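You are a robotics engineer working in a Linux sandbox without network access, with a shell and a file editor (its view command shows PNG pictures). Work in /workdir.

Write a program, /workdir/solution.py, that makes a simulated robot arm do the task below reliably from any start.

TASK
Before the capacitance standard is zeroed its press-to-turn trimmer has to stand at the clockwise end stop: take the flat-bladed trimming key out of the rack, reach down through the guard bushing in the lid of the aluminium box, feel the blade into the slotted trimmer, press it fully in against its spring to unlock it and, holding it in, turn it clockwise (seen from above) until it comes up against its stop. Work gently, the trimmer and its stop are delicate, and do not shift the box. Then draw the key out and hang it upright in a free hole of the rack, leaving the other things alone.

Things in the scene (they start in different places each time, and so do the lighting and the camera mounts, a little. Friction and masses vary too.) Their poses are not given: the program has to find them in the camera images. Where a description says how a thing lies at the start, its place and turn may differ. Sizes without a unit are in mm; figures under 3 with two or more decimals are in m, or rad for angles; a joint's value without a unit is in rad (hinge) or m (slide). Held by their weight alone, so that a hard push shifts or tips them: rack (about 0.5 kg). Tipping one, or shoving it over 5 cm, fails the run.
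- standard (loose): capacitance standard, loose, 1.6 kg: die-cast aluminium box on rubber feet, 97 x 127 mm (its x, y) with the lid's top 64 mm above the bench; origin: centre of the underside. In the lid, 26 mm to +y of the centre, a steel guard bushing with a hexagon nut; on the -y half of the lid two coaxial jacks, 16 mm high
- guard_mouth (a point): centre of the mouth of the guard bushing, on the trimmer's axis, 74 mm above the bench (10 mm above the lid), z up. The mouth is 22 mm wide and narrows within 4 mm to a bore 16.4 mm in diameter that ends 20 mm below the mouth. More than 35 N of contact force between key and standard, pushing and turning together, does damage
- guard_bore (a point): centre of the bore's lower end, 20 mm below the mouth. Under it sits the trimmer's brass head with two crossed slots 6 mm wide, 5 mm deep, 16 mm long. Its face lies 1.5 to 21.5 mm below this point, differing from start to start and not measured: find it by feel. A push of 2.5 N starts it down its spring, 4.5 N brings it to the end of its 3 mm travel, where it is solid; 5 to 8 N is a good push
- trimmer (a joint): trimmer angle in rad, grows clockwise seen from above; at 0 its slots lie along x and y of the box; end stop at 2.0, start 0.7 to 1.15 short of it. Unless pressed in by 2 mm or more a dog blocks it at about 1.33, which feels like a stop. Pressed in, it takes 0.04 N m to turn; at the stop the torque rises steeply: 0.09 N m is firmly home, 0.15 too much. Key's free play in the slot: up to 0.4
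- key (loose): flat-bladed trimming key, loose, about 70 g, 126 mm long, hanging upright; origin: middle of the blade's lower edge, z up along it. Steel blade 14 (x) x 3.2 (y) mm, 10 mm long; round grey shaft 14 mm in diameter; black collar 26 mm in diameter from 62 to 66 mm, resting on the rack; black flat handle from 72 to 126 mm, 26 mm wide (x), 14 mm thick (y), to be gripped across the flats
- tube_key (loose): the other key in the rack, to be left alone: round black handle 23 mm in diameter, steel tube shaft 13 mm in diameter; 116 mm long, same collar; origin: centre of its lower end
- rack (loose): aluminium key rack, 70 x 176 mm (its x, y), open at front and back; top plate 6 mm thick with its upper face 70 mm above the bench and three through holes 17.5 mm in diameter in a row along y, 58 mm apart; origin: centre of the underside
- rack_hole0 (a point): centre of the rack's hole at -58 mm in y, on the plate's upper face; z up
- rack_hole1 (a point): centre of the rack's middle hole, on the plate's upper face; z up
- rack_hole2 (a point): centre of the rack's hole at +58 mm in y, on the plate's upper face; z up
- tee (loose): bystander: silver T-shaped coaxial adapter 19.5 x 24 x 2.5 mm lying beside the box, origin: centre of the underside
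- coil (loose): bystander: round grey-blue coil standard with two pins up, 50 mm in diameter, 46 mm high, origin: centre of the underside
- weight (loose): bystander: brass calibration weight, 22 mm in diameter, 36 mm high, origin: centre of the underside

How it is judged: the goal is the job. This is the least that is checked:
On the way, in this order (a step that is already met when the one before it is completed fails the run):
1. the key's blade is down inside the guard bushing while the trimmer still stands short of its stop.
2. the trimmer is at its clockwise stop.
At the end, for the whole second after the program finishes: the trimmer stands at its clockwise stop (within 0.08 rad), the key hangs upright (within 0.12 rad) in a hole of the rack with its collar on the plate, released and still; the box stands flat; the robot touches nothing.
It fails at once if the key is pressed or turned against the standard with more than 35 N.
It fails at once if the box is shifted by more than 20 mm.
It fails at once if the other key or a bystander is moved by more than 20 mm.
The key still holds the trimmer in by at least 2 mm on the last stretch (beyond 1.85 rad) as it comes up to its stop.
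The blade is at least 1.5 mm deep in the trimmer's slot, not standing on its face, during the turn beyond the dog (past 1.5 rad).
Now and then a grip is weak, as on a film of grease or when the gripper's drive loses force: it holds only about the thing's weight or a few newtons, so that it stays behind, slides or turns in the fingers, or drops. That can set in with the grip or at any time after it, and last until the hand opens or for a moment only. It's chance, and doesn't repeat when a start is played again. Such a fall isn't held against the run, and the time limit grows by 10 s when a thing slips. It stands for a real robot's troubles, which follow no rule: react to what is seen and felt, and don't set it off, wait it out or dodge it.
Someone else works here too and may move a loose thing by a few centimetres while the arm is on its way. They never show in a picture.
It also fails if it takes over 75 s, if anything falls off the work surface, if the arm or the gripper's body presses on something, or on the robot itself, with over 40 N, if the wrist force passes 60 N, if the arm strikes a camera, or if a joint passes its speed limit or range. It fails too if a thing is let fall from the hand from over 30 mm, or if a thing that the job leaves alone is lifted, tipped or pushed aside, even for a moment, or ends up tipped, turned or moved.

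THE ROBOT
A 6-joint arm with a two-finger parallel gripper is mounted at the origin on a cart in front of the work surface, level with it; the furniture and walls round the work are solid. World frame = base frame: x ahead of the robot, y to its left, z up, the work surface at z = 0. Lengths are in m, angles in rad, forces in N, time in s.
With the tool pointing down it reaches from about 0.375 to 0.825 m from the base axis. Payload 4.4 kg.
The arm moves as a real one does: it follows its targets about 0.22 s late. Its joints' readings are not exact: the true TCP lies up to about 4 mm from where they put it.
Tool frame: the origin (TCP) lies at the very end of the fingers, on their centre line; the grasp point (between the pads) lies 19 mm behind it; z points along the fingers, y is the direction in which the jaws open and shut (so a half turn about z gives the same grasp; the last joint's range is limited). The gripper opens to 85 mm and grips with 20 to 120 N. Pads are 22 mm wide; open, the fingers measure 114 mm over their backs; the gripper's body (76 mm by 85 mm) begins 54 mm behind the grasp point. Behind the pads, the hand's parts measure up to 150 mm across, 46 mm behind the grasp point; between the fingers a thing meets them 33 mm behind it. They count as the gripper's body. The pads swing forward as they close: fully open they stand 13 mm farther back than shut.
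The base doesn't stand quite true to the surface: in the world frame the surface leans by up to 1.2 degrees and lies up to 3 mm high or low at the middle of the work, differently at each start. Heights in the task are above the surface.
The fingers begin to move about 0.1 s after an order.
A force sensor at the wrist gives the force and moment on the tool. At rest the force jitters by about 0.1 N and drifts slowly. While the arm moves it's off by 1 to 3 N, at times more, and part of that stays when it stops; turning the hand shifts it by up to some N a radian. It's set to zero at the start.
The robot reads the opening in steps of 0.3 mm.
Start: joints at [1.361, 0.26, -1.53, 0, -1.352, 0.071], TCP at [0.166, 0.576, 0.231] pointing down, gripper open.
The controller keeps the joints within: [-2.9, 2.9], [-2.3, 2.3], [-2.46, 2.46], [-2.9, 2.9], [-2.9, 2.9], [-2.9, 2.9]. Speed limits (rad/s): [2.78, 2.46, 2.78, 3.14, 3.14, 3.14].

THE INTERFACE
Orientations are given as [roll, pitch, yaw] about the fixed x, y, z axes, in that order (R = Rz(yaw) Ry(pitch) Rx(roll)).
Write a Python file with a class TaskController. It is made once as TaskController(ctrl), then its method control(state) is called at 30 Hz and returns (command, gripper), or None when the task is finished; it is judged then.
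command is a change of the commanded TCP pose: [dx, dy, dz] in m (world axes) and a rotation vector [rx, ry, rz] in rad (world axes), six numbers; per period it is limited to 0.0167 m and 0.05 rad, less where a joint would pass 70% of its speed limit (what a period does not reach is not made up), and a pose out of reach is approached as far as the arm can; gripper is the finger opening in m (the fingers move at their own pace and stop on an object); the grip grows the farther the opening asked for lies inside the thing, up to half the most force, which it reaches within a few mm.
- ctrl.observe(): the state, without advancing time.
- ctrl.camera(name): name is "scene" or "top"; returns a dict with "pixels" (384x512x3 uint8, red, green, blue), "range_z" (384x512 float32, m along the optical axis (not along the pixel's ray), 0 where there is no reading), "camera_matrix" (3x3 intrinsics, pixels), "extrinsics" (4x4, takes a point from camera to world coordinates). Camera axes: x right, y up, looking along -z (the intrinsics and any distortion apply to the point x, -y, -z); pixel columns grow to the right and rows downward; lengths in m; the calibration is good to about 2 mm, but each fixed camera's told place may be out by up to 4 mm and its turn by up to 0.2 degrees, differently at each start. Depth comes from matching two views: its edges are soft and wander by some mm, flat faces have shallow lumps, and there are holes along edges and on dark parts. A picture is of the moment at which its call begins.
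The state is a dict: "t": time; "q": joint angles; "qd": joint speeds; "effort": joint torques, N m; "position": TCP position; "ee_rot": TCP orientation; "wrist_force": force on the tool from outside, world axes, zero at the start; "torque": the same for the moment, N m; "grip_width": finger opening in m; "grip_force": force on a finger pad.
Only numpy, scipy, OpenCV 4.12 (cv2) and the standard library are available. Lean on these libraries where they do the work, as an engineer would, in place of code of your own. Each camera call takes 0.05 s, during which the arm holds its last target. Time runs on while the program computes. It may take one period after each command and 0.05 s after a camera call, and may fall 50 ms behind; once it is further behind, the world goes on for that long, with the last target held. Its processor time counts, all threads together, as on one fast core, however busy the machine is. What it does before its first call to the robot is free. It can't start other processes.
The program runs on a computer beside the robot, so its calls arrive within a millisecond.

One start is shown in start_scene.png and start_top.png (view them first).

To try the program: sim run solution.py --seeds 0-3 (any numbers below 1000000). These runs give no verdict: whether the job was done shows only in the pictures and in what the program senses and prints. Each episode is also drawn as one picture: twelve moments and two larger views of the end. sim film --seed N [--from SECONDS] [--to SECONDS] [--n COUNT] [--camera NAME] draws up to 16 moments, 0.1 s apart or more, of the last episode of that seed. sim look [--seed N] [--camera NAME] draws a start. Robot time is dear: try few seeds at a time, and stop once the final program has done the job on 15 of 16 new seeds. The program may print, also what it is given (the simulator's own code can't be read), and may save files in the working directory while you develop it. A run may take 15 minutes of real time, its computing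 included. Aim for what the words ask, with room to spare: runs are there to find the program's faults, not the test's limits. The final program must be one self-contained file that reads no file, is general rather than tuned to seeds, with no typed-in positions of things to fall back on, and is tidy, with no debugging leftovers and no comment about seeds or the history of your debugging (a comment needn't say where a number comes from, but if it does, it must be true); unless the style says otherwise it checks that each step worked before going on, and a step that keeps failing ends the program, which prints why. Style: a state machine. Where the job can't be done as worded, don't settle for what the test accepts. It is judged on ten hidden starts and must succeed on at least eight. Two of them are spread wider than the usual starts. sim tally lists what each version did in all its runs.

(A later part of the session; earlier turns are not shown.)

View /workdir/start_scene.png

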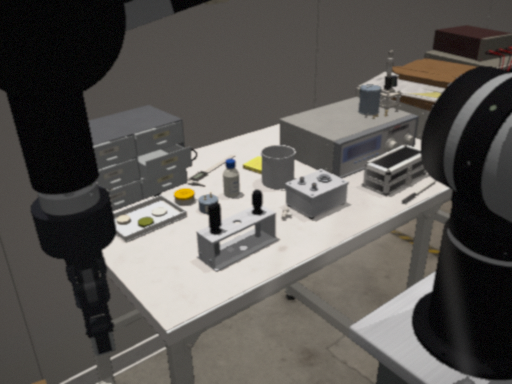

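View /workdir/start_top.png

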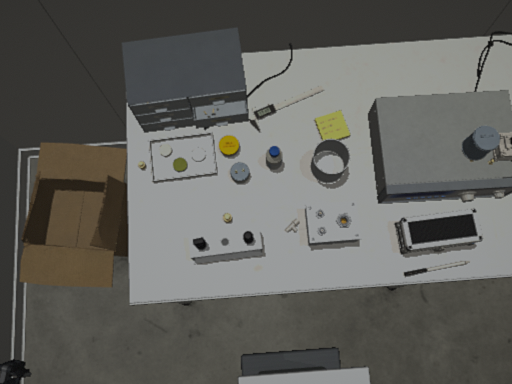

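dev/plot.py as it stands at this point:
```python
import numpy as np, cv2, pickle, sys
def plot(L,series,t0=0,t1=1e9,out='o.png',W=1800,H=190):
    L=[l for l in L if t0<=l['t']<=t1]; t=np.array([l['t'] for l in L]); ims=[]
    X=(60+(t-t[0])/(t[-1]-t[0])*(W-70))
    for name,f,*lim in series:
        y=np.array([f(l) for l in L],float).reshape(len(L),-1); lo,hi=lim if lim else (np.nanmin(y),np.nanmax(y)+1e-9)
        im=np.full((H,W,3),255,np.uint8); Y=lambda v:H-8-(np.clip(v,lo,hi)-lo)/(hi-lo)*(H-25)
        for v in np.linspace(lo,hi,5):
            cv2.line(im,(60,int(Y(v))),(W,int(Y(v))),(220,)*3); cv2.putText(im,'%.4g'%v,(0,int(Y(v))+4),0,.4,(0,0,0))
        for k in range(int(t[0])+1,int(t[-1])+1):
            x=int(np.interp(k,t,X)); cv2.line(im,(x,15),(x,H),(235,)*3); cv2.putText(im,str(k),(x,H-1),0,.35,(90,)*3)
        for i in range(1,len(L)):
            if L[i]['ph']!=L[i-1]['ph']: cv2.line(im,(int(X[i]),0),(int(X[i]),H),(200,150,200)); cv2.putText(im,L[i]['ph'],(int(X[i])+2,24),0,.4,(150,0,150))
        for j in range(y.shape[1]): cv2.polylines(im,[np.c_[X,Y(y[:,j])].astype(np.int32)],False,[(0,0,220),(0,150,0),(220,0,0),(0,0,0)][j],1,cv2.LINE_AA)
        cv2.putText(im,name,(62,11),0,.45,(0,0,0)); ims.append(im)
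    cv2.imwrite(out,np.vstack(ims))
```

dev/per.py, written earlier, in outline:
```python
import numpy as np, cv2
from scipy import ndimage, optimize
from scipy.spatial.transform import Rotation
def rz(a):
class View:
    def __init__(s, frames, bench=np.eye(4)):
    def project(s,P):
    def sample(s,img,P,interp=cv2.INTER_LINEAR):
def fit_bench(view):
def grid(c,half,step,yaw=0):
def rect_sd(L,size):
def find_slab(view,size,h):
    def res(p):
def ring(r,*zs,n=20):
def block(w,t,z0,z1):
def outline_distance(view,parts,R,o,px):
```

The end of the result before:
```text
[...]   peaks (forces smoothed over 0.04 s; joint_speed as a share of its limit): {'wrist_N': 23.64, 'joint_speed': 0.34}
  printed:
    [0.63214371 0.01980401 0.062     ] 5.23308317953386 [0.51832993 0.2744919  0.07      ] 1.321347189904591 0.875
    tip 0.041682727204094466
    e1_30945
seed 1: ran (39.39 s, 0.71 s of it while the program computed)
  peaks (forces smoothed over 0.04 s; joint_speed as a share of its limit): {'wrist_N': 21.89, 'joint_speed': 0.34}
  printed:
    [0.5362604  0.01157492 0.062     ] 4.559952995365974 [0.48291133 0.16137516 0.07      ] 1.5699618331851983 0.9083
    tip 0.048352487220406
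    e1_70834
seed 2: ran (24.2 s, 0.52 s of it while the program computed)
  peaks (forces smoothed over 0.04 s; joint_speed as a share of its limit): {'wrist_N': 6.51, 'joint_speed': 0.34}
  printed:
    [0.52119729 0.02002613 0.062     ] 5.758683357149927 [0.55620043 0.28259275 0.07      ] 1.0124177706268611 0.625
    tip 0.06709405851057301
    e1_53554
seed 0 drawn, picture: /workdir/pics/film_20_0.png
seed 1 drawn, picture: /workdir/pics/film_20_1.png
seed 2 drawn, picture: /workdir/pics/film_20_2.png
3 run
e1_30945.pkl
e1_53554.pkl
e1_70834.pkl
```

```bash
cd /workdir/dev; cat > pl.py <<'E'
from plot import *
L=pickle.load(open('logs/'+sys.argv[1]+'.pkl','rb'))['log']
a=[float(x) for x in sys.argv[3:]]
Ls=[l for l in L if (not a or a[0]<=l['t']<=a[1])]; p0=Ls[0]['act']
plot(L,[('F',lambda l:l['wrist_force'],-8,12),('Tz',lambda l:l['torque'][2]),('Txy',lambda l:l['torque'][:2],-.8,.8),('z mm',lambda l:[l['cmd'][2]*1e3,l['act'][2]*1e3]),('act-cmd mm',lambda l:(l['act']-l['cmd'])[:3]*1e3,-2,2),('yaw',lambda l:[l['cmd'][3],l['act'][3]]),('grip',lambda l:[l['grip_width']*1e3,l['grip_force']])],*a,out=sys.argv[2])
E
python3 pl.py e1_30945 o.png; python3 pl.py e1_70834 o2.png
```

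View /workdir/dev/o.png

View /workdir/dev/o2.png

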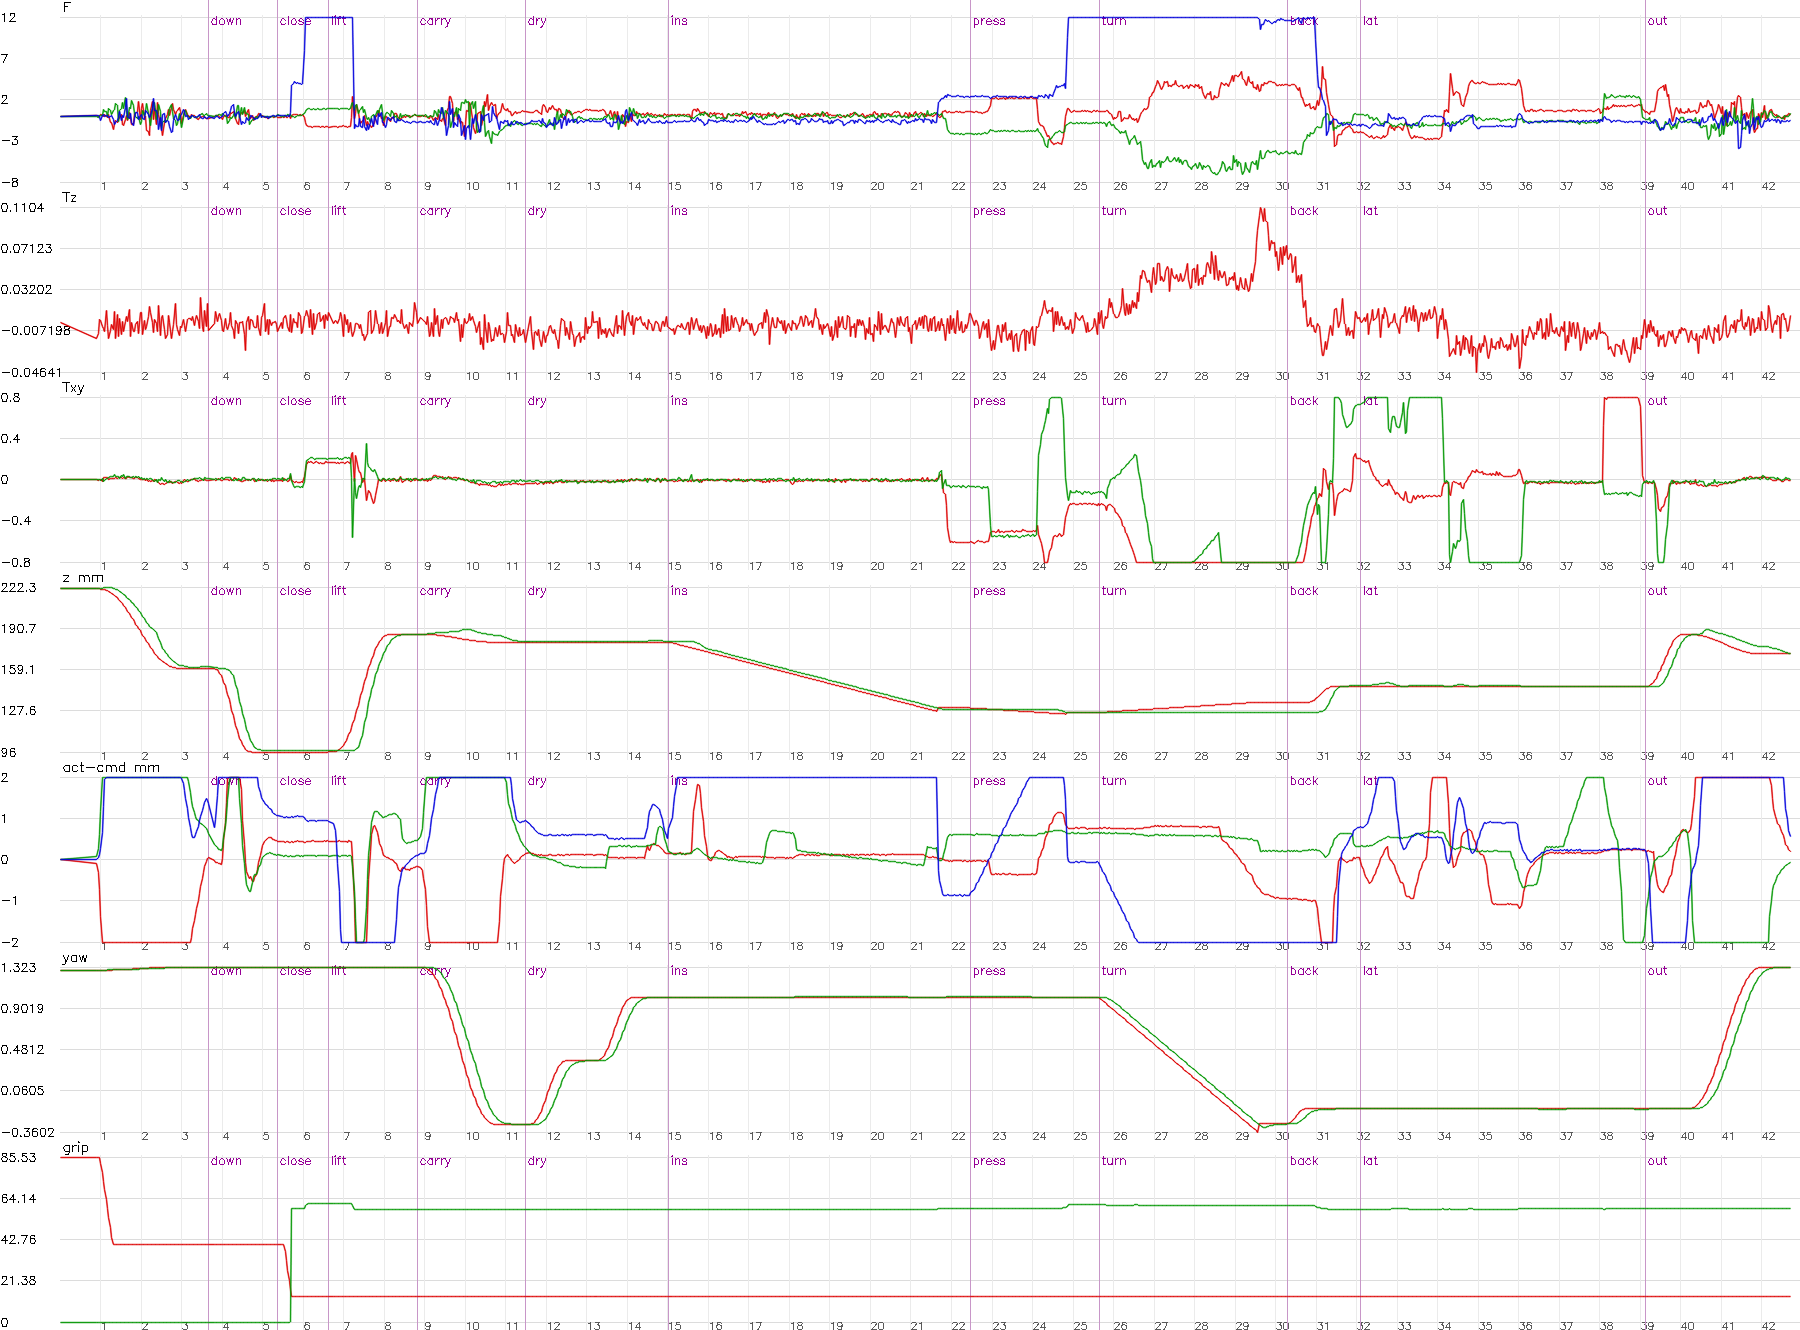

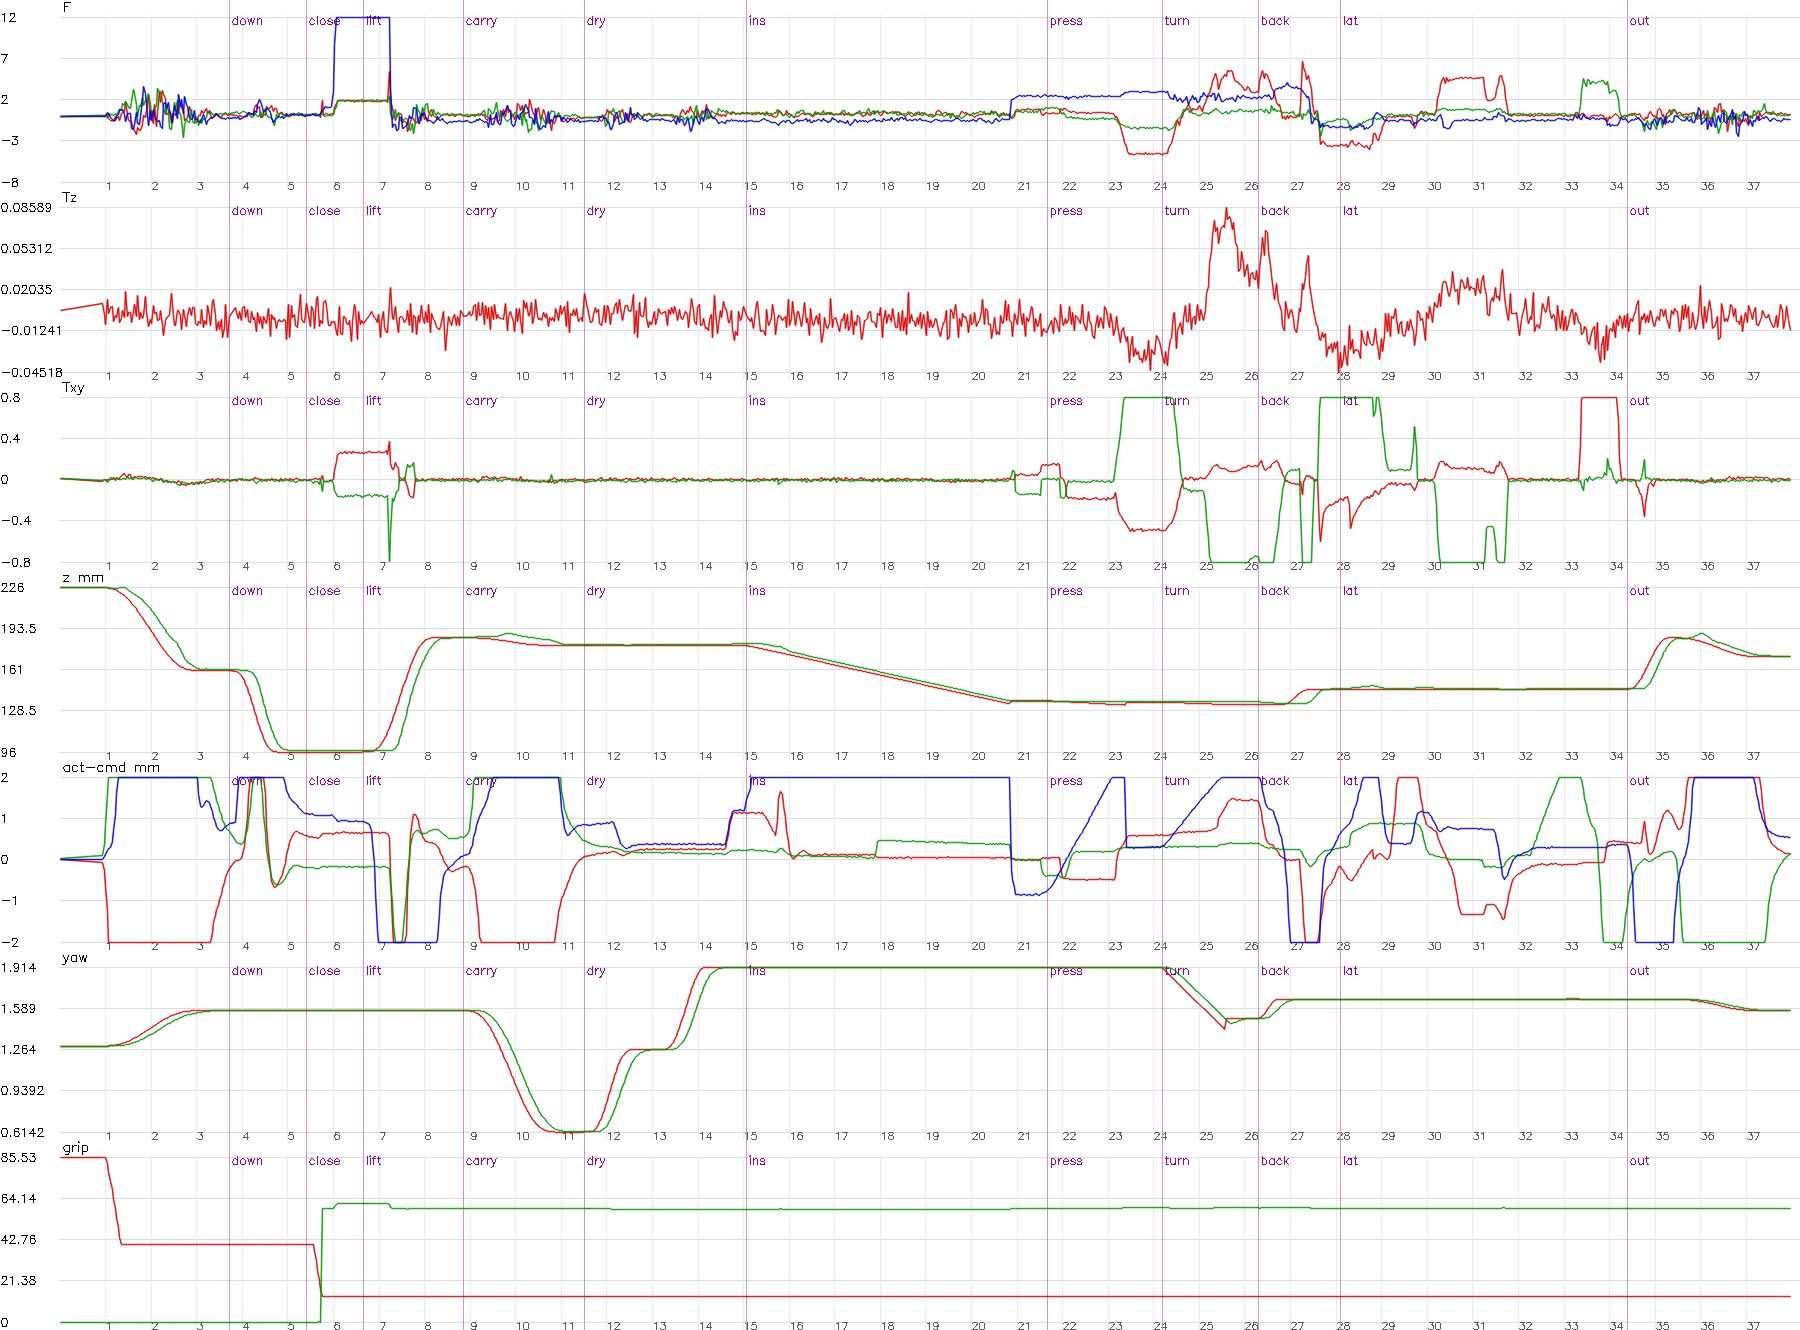

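```bash
cd /workdir/dev; cat > kin.py <<'E'
import numpy as np, pickle, sys
from scipy import optimize
from scipy.spatial.transform import Rotation as Ro
from per import rz
AX=np.array([[0,0,1],[0,1,0],[0,-1,0],[0,0,1],[0,-1,0],[0,0,1.]])
def fk(q,g):
    R=np.eye(3);p=np.zeros(3)
    offs=[[0,0,0],[0,0,g[0]],[g[4],0,g[1]],[g[5],0,0],[0,0,g[2]],[0,g[6],0]]
    for i in range(6):
        p=p+R@offs[i]; R=R@Ro.from_rotvec(AX[i]*q[i]).as_matrix()
    return p+R@[0,0,g[3]],R
if __name__=='__main__':
    L=sum((pickle.load(open(f'logs/{n}.pkl','rb'))['log'][::15] for n in('e1_30945','e1_70834')),[])
    r=optimize.least_squares(lambda g:np.concatenate([fk(l['q'],g)[0]-l['position'] for l in L]),[.3,.5,.5,.4,0,0,0]); print(r.x,np.abs(r.fun).max())
    for l in L[::30]: print((fk(l['q'],r.x)[1].T@Ro.from_euler('xyz',l['ee_rot']).as_matrix()).round(3).ravel())
    np.save('g.npy',r.x)
E
python3 kin.py
```

```text
[ 3.43783208e-01  3.75826380e-01  5.13855318e-01  3.63778572e-01
  3.45988258e-04  3.60486719e-04 -4.26871263e-02] 0.0002351761264429153
[-1. -0.  0.  0. -1. -0.  0. -0.  1.]
[-1. -0.  0.  0. -1.  0.  0.  0.  1.]
[-1. -0.  0.  0. -1.  0.  0.  0.  1.]
[-1. -0.  0.  0. -1.  0.  0.  0.  1.]
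[-1. -0.  0.  0. -1. -0.  0. -0.  1.]
[-1. -0.  0.  0. -1.  0.  0.  0.  1.]
```

```bash
cd /workdir/dev; cat > kin.py <<'E'
import numpy as np, pickle, sys
from scipy import optimize
from scipy.spatial.transform import Rotation as Ro
from per import rz
AX=np.array([[0,0,1],[0,1,0],[0,-1,0],[0,0,1],[0,-1,0],[0,0,1.]])
def fk(q,g,jac=False):
    R=np.eye(3);p=np.zeros(3);A=[];O=[]
    offs=[[0,0,0],[g[7],g[8],g[0]],[g[4],0,g[1]],[g[5],0,0],[0,0,g[2]],[0,g[6],0]]
    for i in range(6):
        p=p+R@offs[i]; A.append(R@AX[i]);O.append(p); R=R@Ro.from_rotvec(AX[i]*q[i]).as_matrix()
    p=p+R@[0,0,g[3]]; R=R@np.diag([-1,-1,1.])
    if jac: return p,R,np.array([np.r_[np.cross(a,p-o),a] for a,o in zip(A,O)]).T
    return p,R
if __name__=='__main__':
    L=sum((pickle.load(open(f'logs/{n}.pkl','rb'))['log'][::15] for n in('e1_30945','e1_70834')),[])
    r=optimize.least_squares(lambda g:np.concatenate([fk(l['q'],g)[0]-l['position'] for l in L]+[(g-[.3,.5,.5,.4,0,0,0,0,0])*1e-5]),[.3,.5,.5,.4,0,0,0,0,0]); print(r.x.round(4),np.abs(r.fun).max())
    np.save('g.npy',r.x)
E
python3 kin.py; cat > pj.py <<'E'
from plot import *
from kin import *
D=pickle.load(open('logs/'+sys.argv[1]+'.pkl','rb'));L=D['log'];B=D['B'];g=np.load('g.npy')
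a=[float(x) for x in sys.argv[3:]]
L=[l for l in L if a[0]<=l['t']<=a[1]]
for l in L:
    P=B[:3,:3]@l['cmd'][:3]+B[:3,3];R=B[:3,:3]@rz(l['cmd'][3])@np.diag([1,-1,-1]);q=l['q'].copy()
    for _ in range(3):
        p,r,J=fk(q,g,1); q+=np.linalg.solve(J,np.r_[P-p,Ro.from_matrix(R@r.T).as_rotvec()])
    l['qc']=q
q0=L[0]['q'];e0=L[0]['effort']
print(fk(q0,g,1)[2].round(2))
plot(L,[('F',lambda l:l['wrist_force'])]+[(f'q{j+1} mrad',lambda l,j=j:(np.array([l['qc'][j],l['q'][j]])-q0[j])*1e3) for j in(0,1,2,4)]+[('eff 1,2,3,5',lambda l:(l['effort']-e0)[[0,1,2,4]]),('z',lambda l:[l['cmd'][2]*1e3,l['act'][2]*1e3])],*a,out=sys.argv[2])
E
python3 pj.py e1_30945 o.png 21.3 31.2; python3 pj.py e1_30945 o2.png 31.5 39
```

View /workdir/dev/o.png

View /workdir/dev/o2.png

```text
[ 0.3451  0.3758  0.5142  0.3652  0.      0.     -0.0638 -0.      0.0211] 1.2419999996419568e-06
[[-0.02 -0.21  0.55 -0.05  0.36  0.  ]
 [ 0.63 -0.02  0.05  0.34  0.03  0.  ]
 [ 0.   -0.63  0.48 -0.06  0.    0.  ]
 [ 0.   -0.09  0.09  0.93  0.09  0.  ]
 [ 0.    1.   -1.    0.08 -1.    0.01]
 [ 1.    0.    0.   -0.36 -0.01 -1.  ]]
[[-0.02 -0.2   0.54 -0.05  0.36  0.  ]
 [ 0.63 -0.02  0.05  0.34  0.03 -0.  ]
 [ 0.   -0.63  0.48 -0.06  0.   -0.  ]
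 [ 0.   -0.09  0.09  0.94  0.09  0.  ]
 [ 0.    1.   -1.    0.09 -1.    0.01]
 [ 1.    0.    0.   -0.34 -0.01 -1.  ]]
```

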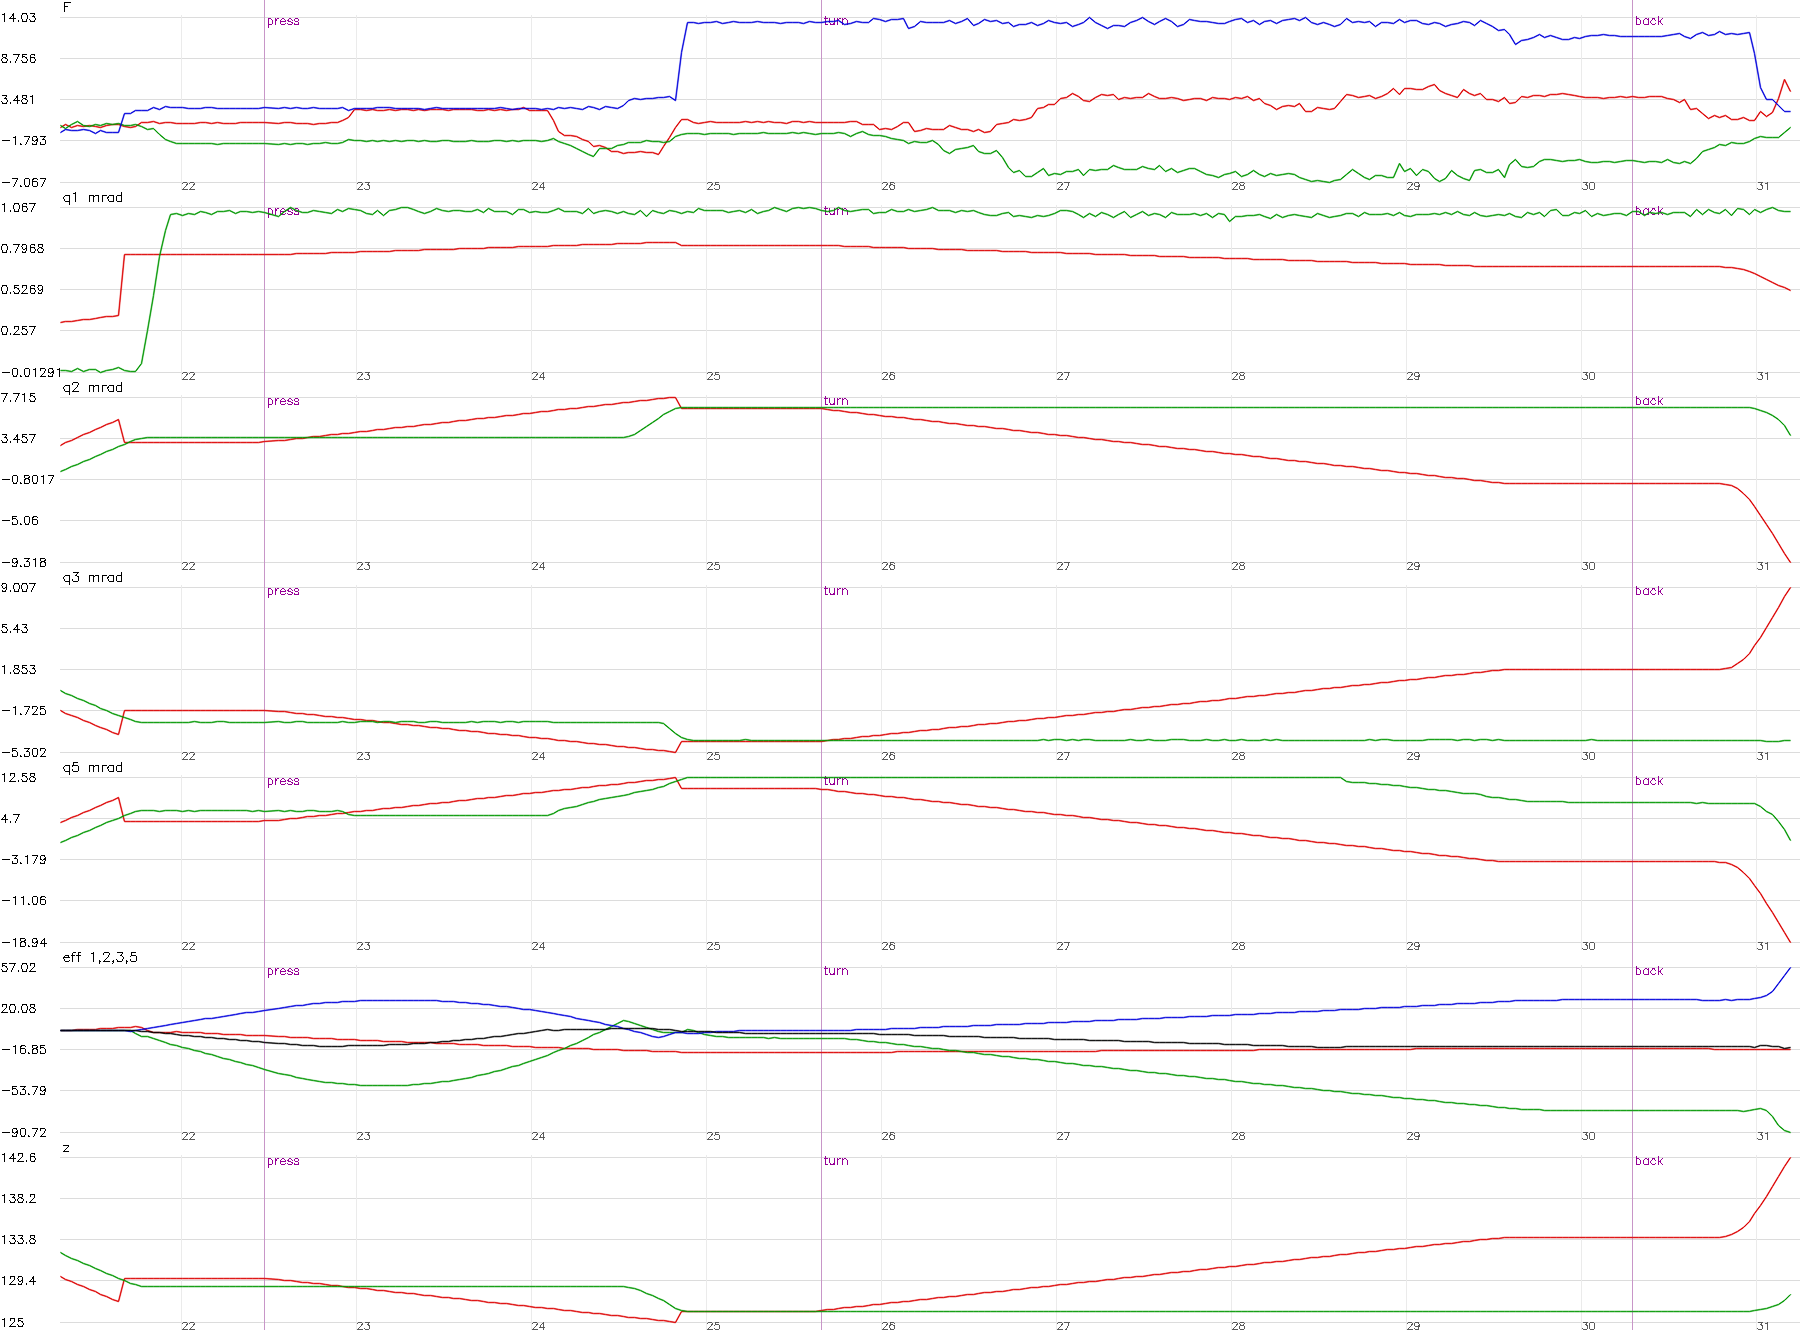

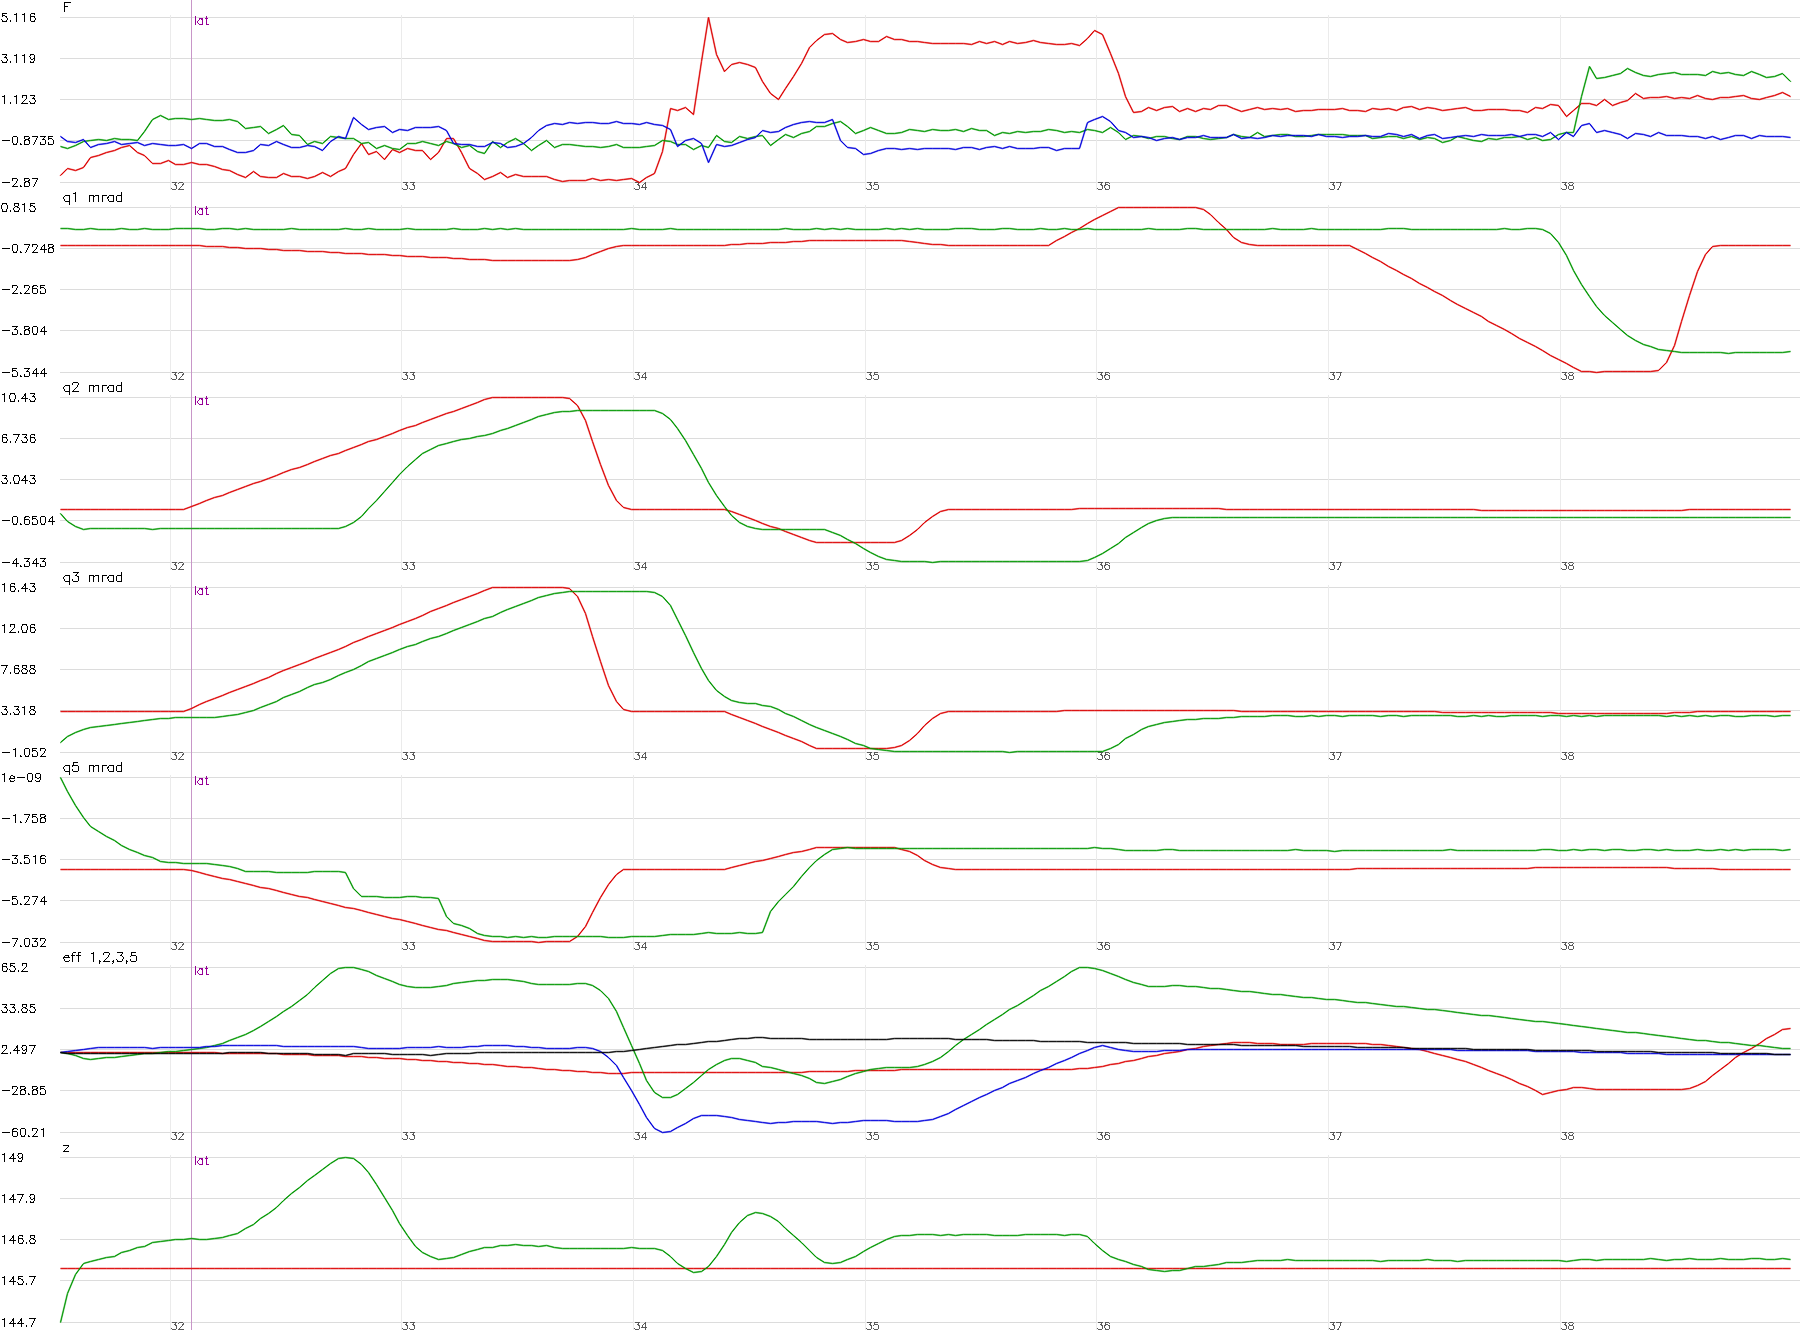

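```bash
cd /workdir/dev; cat > idn.py <<'E'
from plot import *
from kin import *
from scipy import signal
g=np.load('g.npy')
def get(n):
    D=pickle.load(open('logs/'+n+'.pkl','rb'));L=D['log'];B=D['B']
    for l in L:
        P=B[:3,:3]@l['cmd'][:3]+B[:3,3];R=B[:3,:3]@rz(l['cmd'][3])@np.diag([1,-1,-1]);q=l['q'].copy()
        for _ in range(3):
            p,r,J=fk(q,g,1); q+=np.linalg.solve(J,np.r_[P-p,Ro.from_matrix(R@r.T).as_rotvec()])
        l['qc']=q
    return L
if __name__=='__main__':
    pickle.dump([get(n) for n in('e1_30945','e1_70834','e1_53554')],open('logs/j.pkl','wb'))
E
python3 idn.py; cat > id2.py <<'E'
from plot import *
from scipy import signal, optimize
Ls=pickle.load(open('logs/j.pkl','rb'))
A=lambda L,k:np.array([l[k] for l in L])
def ref(t,qc,d,a,b):
    T=np.arange(t[0],t[-1]+.01,.002); x=qc[np.clip(np.searchsorted(t,T,side='right')-1,0,None)]-qc[0]
    for tau in(a,b):
        k=1-np.exp(-.002/abs(tau)); x=signal.lfilter([k],[1,k-1],x)
    return np.interp(t-d,T,x)+qc[0],np.interp(t-d,T,np.gradient(x,.002))
for j in range(6):
    def fit(p,ret=False):
        X=[];Y=[]
        for n,L in enumerate(Ls):
            t=A(L,'t');q=A(L,'q')[:,j];v=A(L,'qd')[:,j];u=A(L,'effort')[:,j];F=np.linalg.norm(A(L,'wrist_force'),axis=1)
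            r,rv=ref(t,A(L,'qc')[:,j],*p); e=r-q; I=np.r_[0,np.cumsum(np.diff(t)*(e[1:]+e[:-1])/2)]
            k=4;D=lambda x:x[k:]-x[:-k]
            ok=(np.convolve((F>4.5)|(abs(A(L,'qd')[:,:5]).max(1)>.04),np.ones(k+1),'valid')==0)&(t[k:]>15)&(abs(D(q))<(3e-4 if j<5 else 1))
            O=np.zeros((len(t)-k,3));O[:,n]=D(t)
            X.append(np.c_[D(e),D(I),D(rv),O][ok]);Y.append(D(u)[ok])
        X=np.vstack(X);Y=np.concatenate(Y);c=np.linalg.lstsq(X,Y,rcond=None)[0]
        return (c,Y.std(),len(Y)) if ret else X@c-Y
    r=optimize.least_squares(fit,[.08,.07,.05],diff_step=.03,loss='soft_l1'); c,s,n=fit(r.x,1)
    print(j+1,r.x.round(3),'Kp,Ki,Kd',c[:3].round(0),'off mrad',(c[3:]/c[1]*1e3).round(2),'res %.2f of %.2f'%(r.fun.std(),s),n)
# friction: effort vs velocity
ims=[]
for j in range(6):
    im=np.full((400,600,3),255,np.uint8)
    L=sum(Ls,[]);q=A(L,'q');u=A(L,'effort')[:,j];t=A(L,'t');v=np.gradient(q[:,j],t)
    G=np.c_[np.sin(q[:,1]),np.sin(q[:,1]-q[:,2]),np.ones(len(q))] if j in(1,2) else np.ones((len(q),1))
    m=(abs(v)>.004)&(t>1.2); X=np.c_[np.sign(v),v,G]; c=np.linalg.lstsq(X[m],u[m],rcond=None)[0]; print(j+1,c.round(2),(X@c-u)[m].std().round(2))
    y=u-G@c[2:]; s=abs(y).max()
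    for a,b in zip(np.arcsinh(v/.002),y): cv2.circle(im,(int(300+a*45),int(200-b/s*190)),1,(0,0,0))
    cv2.putText(im,f'q{j+1} max {s:.1f}',(5,15),0,.5,(0,0,200)); ims.append(im)
cv2.imwrite('o.png',np.vstack([np.hstack(ims[:3]),np.hstack(ims[3:])]))
E
python3 id2.py
```

View /workdir/dev/o.png

```text
1 [0.063 0.138 0.012] Kp,Ki,Kd [ 6473. 17588.   179.] off mrad [ 0.26 -0.13 -0.07] res 0.69 of 3.29 1003
2 [-0.004  0.01   0.094] Kp,Ki,Kd [ 4865. 27823.  -173.] off mrad [-1.12 -0.29 -0.49] res 1.20 of 9.41 568
3 [-0.036  0.105 -0.062] Kp,Ki,Kd [ 3514. 17278.  -174.] off mrad [-0.17  1.12  1.09] res 0.67 of 6.03 527
4 [-0.159  0.041 -0.   ] Kp,Ki,Kd [ 392. 3823. -130.] off mrad [0.33 1.04 0.94] res 0.24 of 0.42 1082
5 [0.034 0.082 0.083] Kp,Ki,Kd [ 1.234e+03  5.246e+03 -3.000e+00] off mrad [ 0.02 -1.35 -0.97] res 0.24 of 1.57 592
6 [ 0.042  0.094 -0.094] Kp,Ki,Kd [ 362. 1049.    0.] off mrad [ 0.26 -0.47 -0.43] res 0.07 of 0.16 1127
1 [20.25 20.19 -0.23] 10.47
2 [  35.93   44.25 -126.34  177.06 -189.82] 15.31
3 [ 27.05  28.21  -7.45 -44.2   78.38] 5.73
4 [ 6.5  -1.44 -1.29] 0.6
5 [ 6.58  1.57 -0.06] 0.5
6 [0.71 0.21 0.01] 0.1
```

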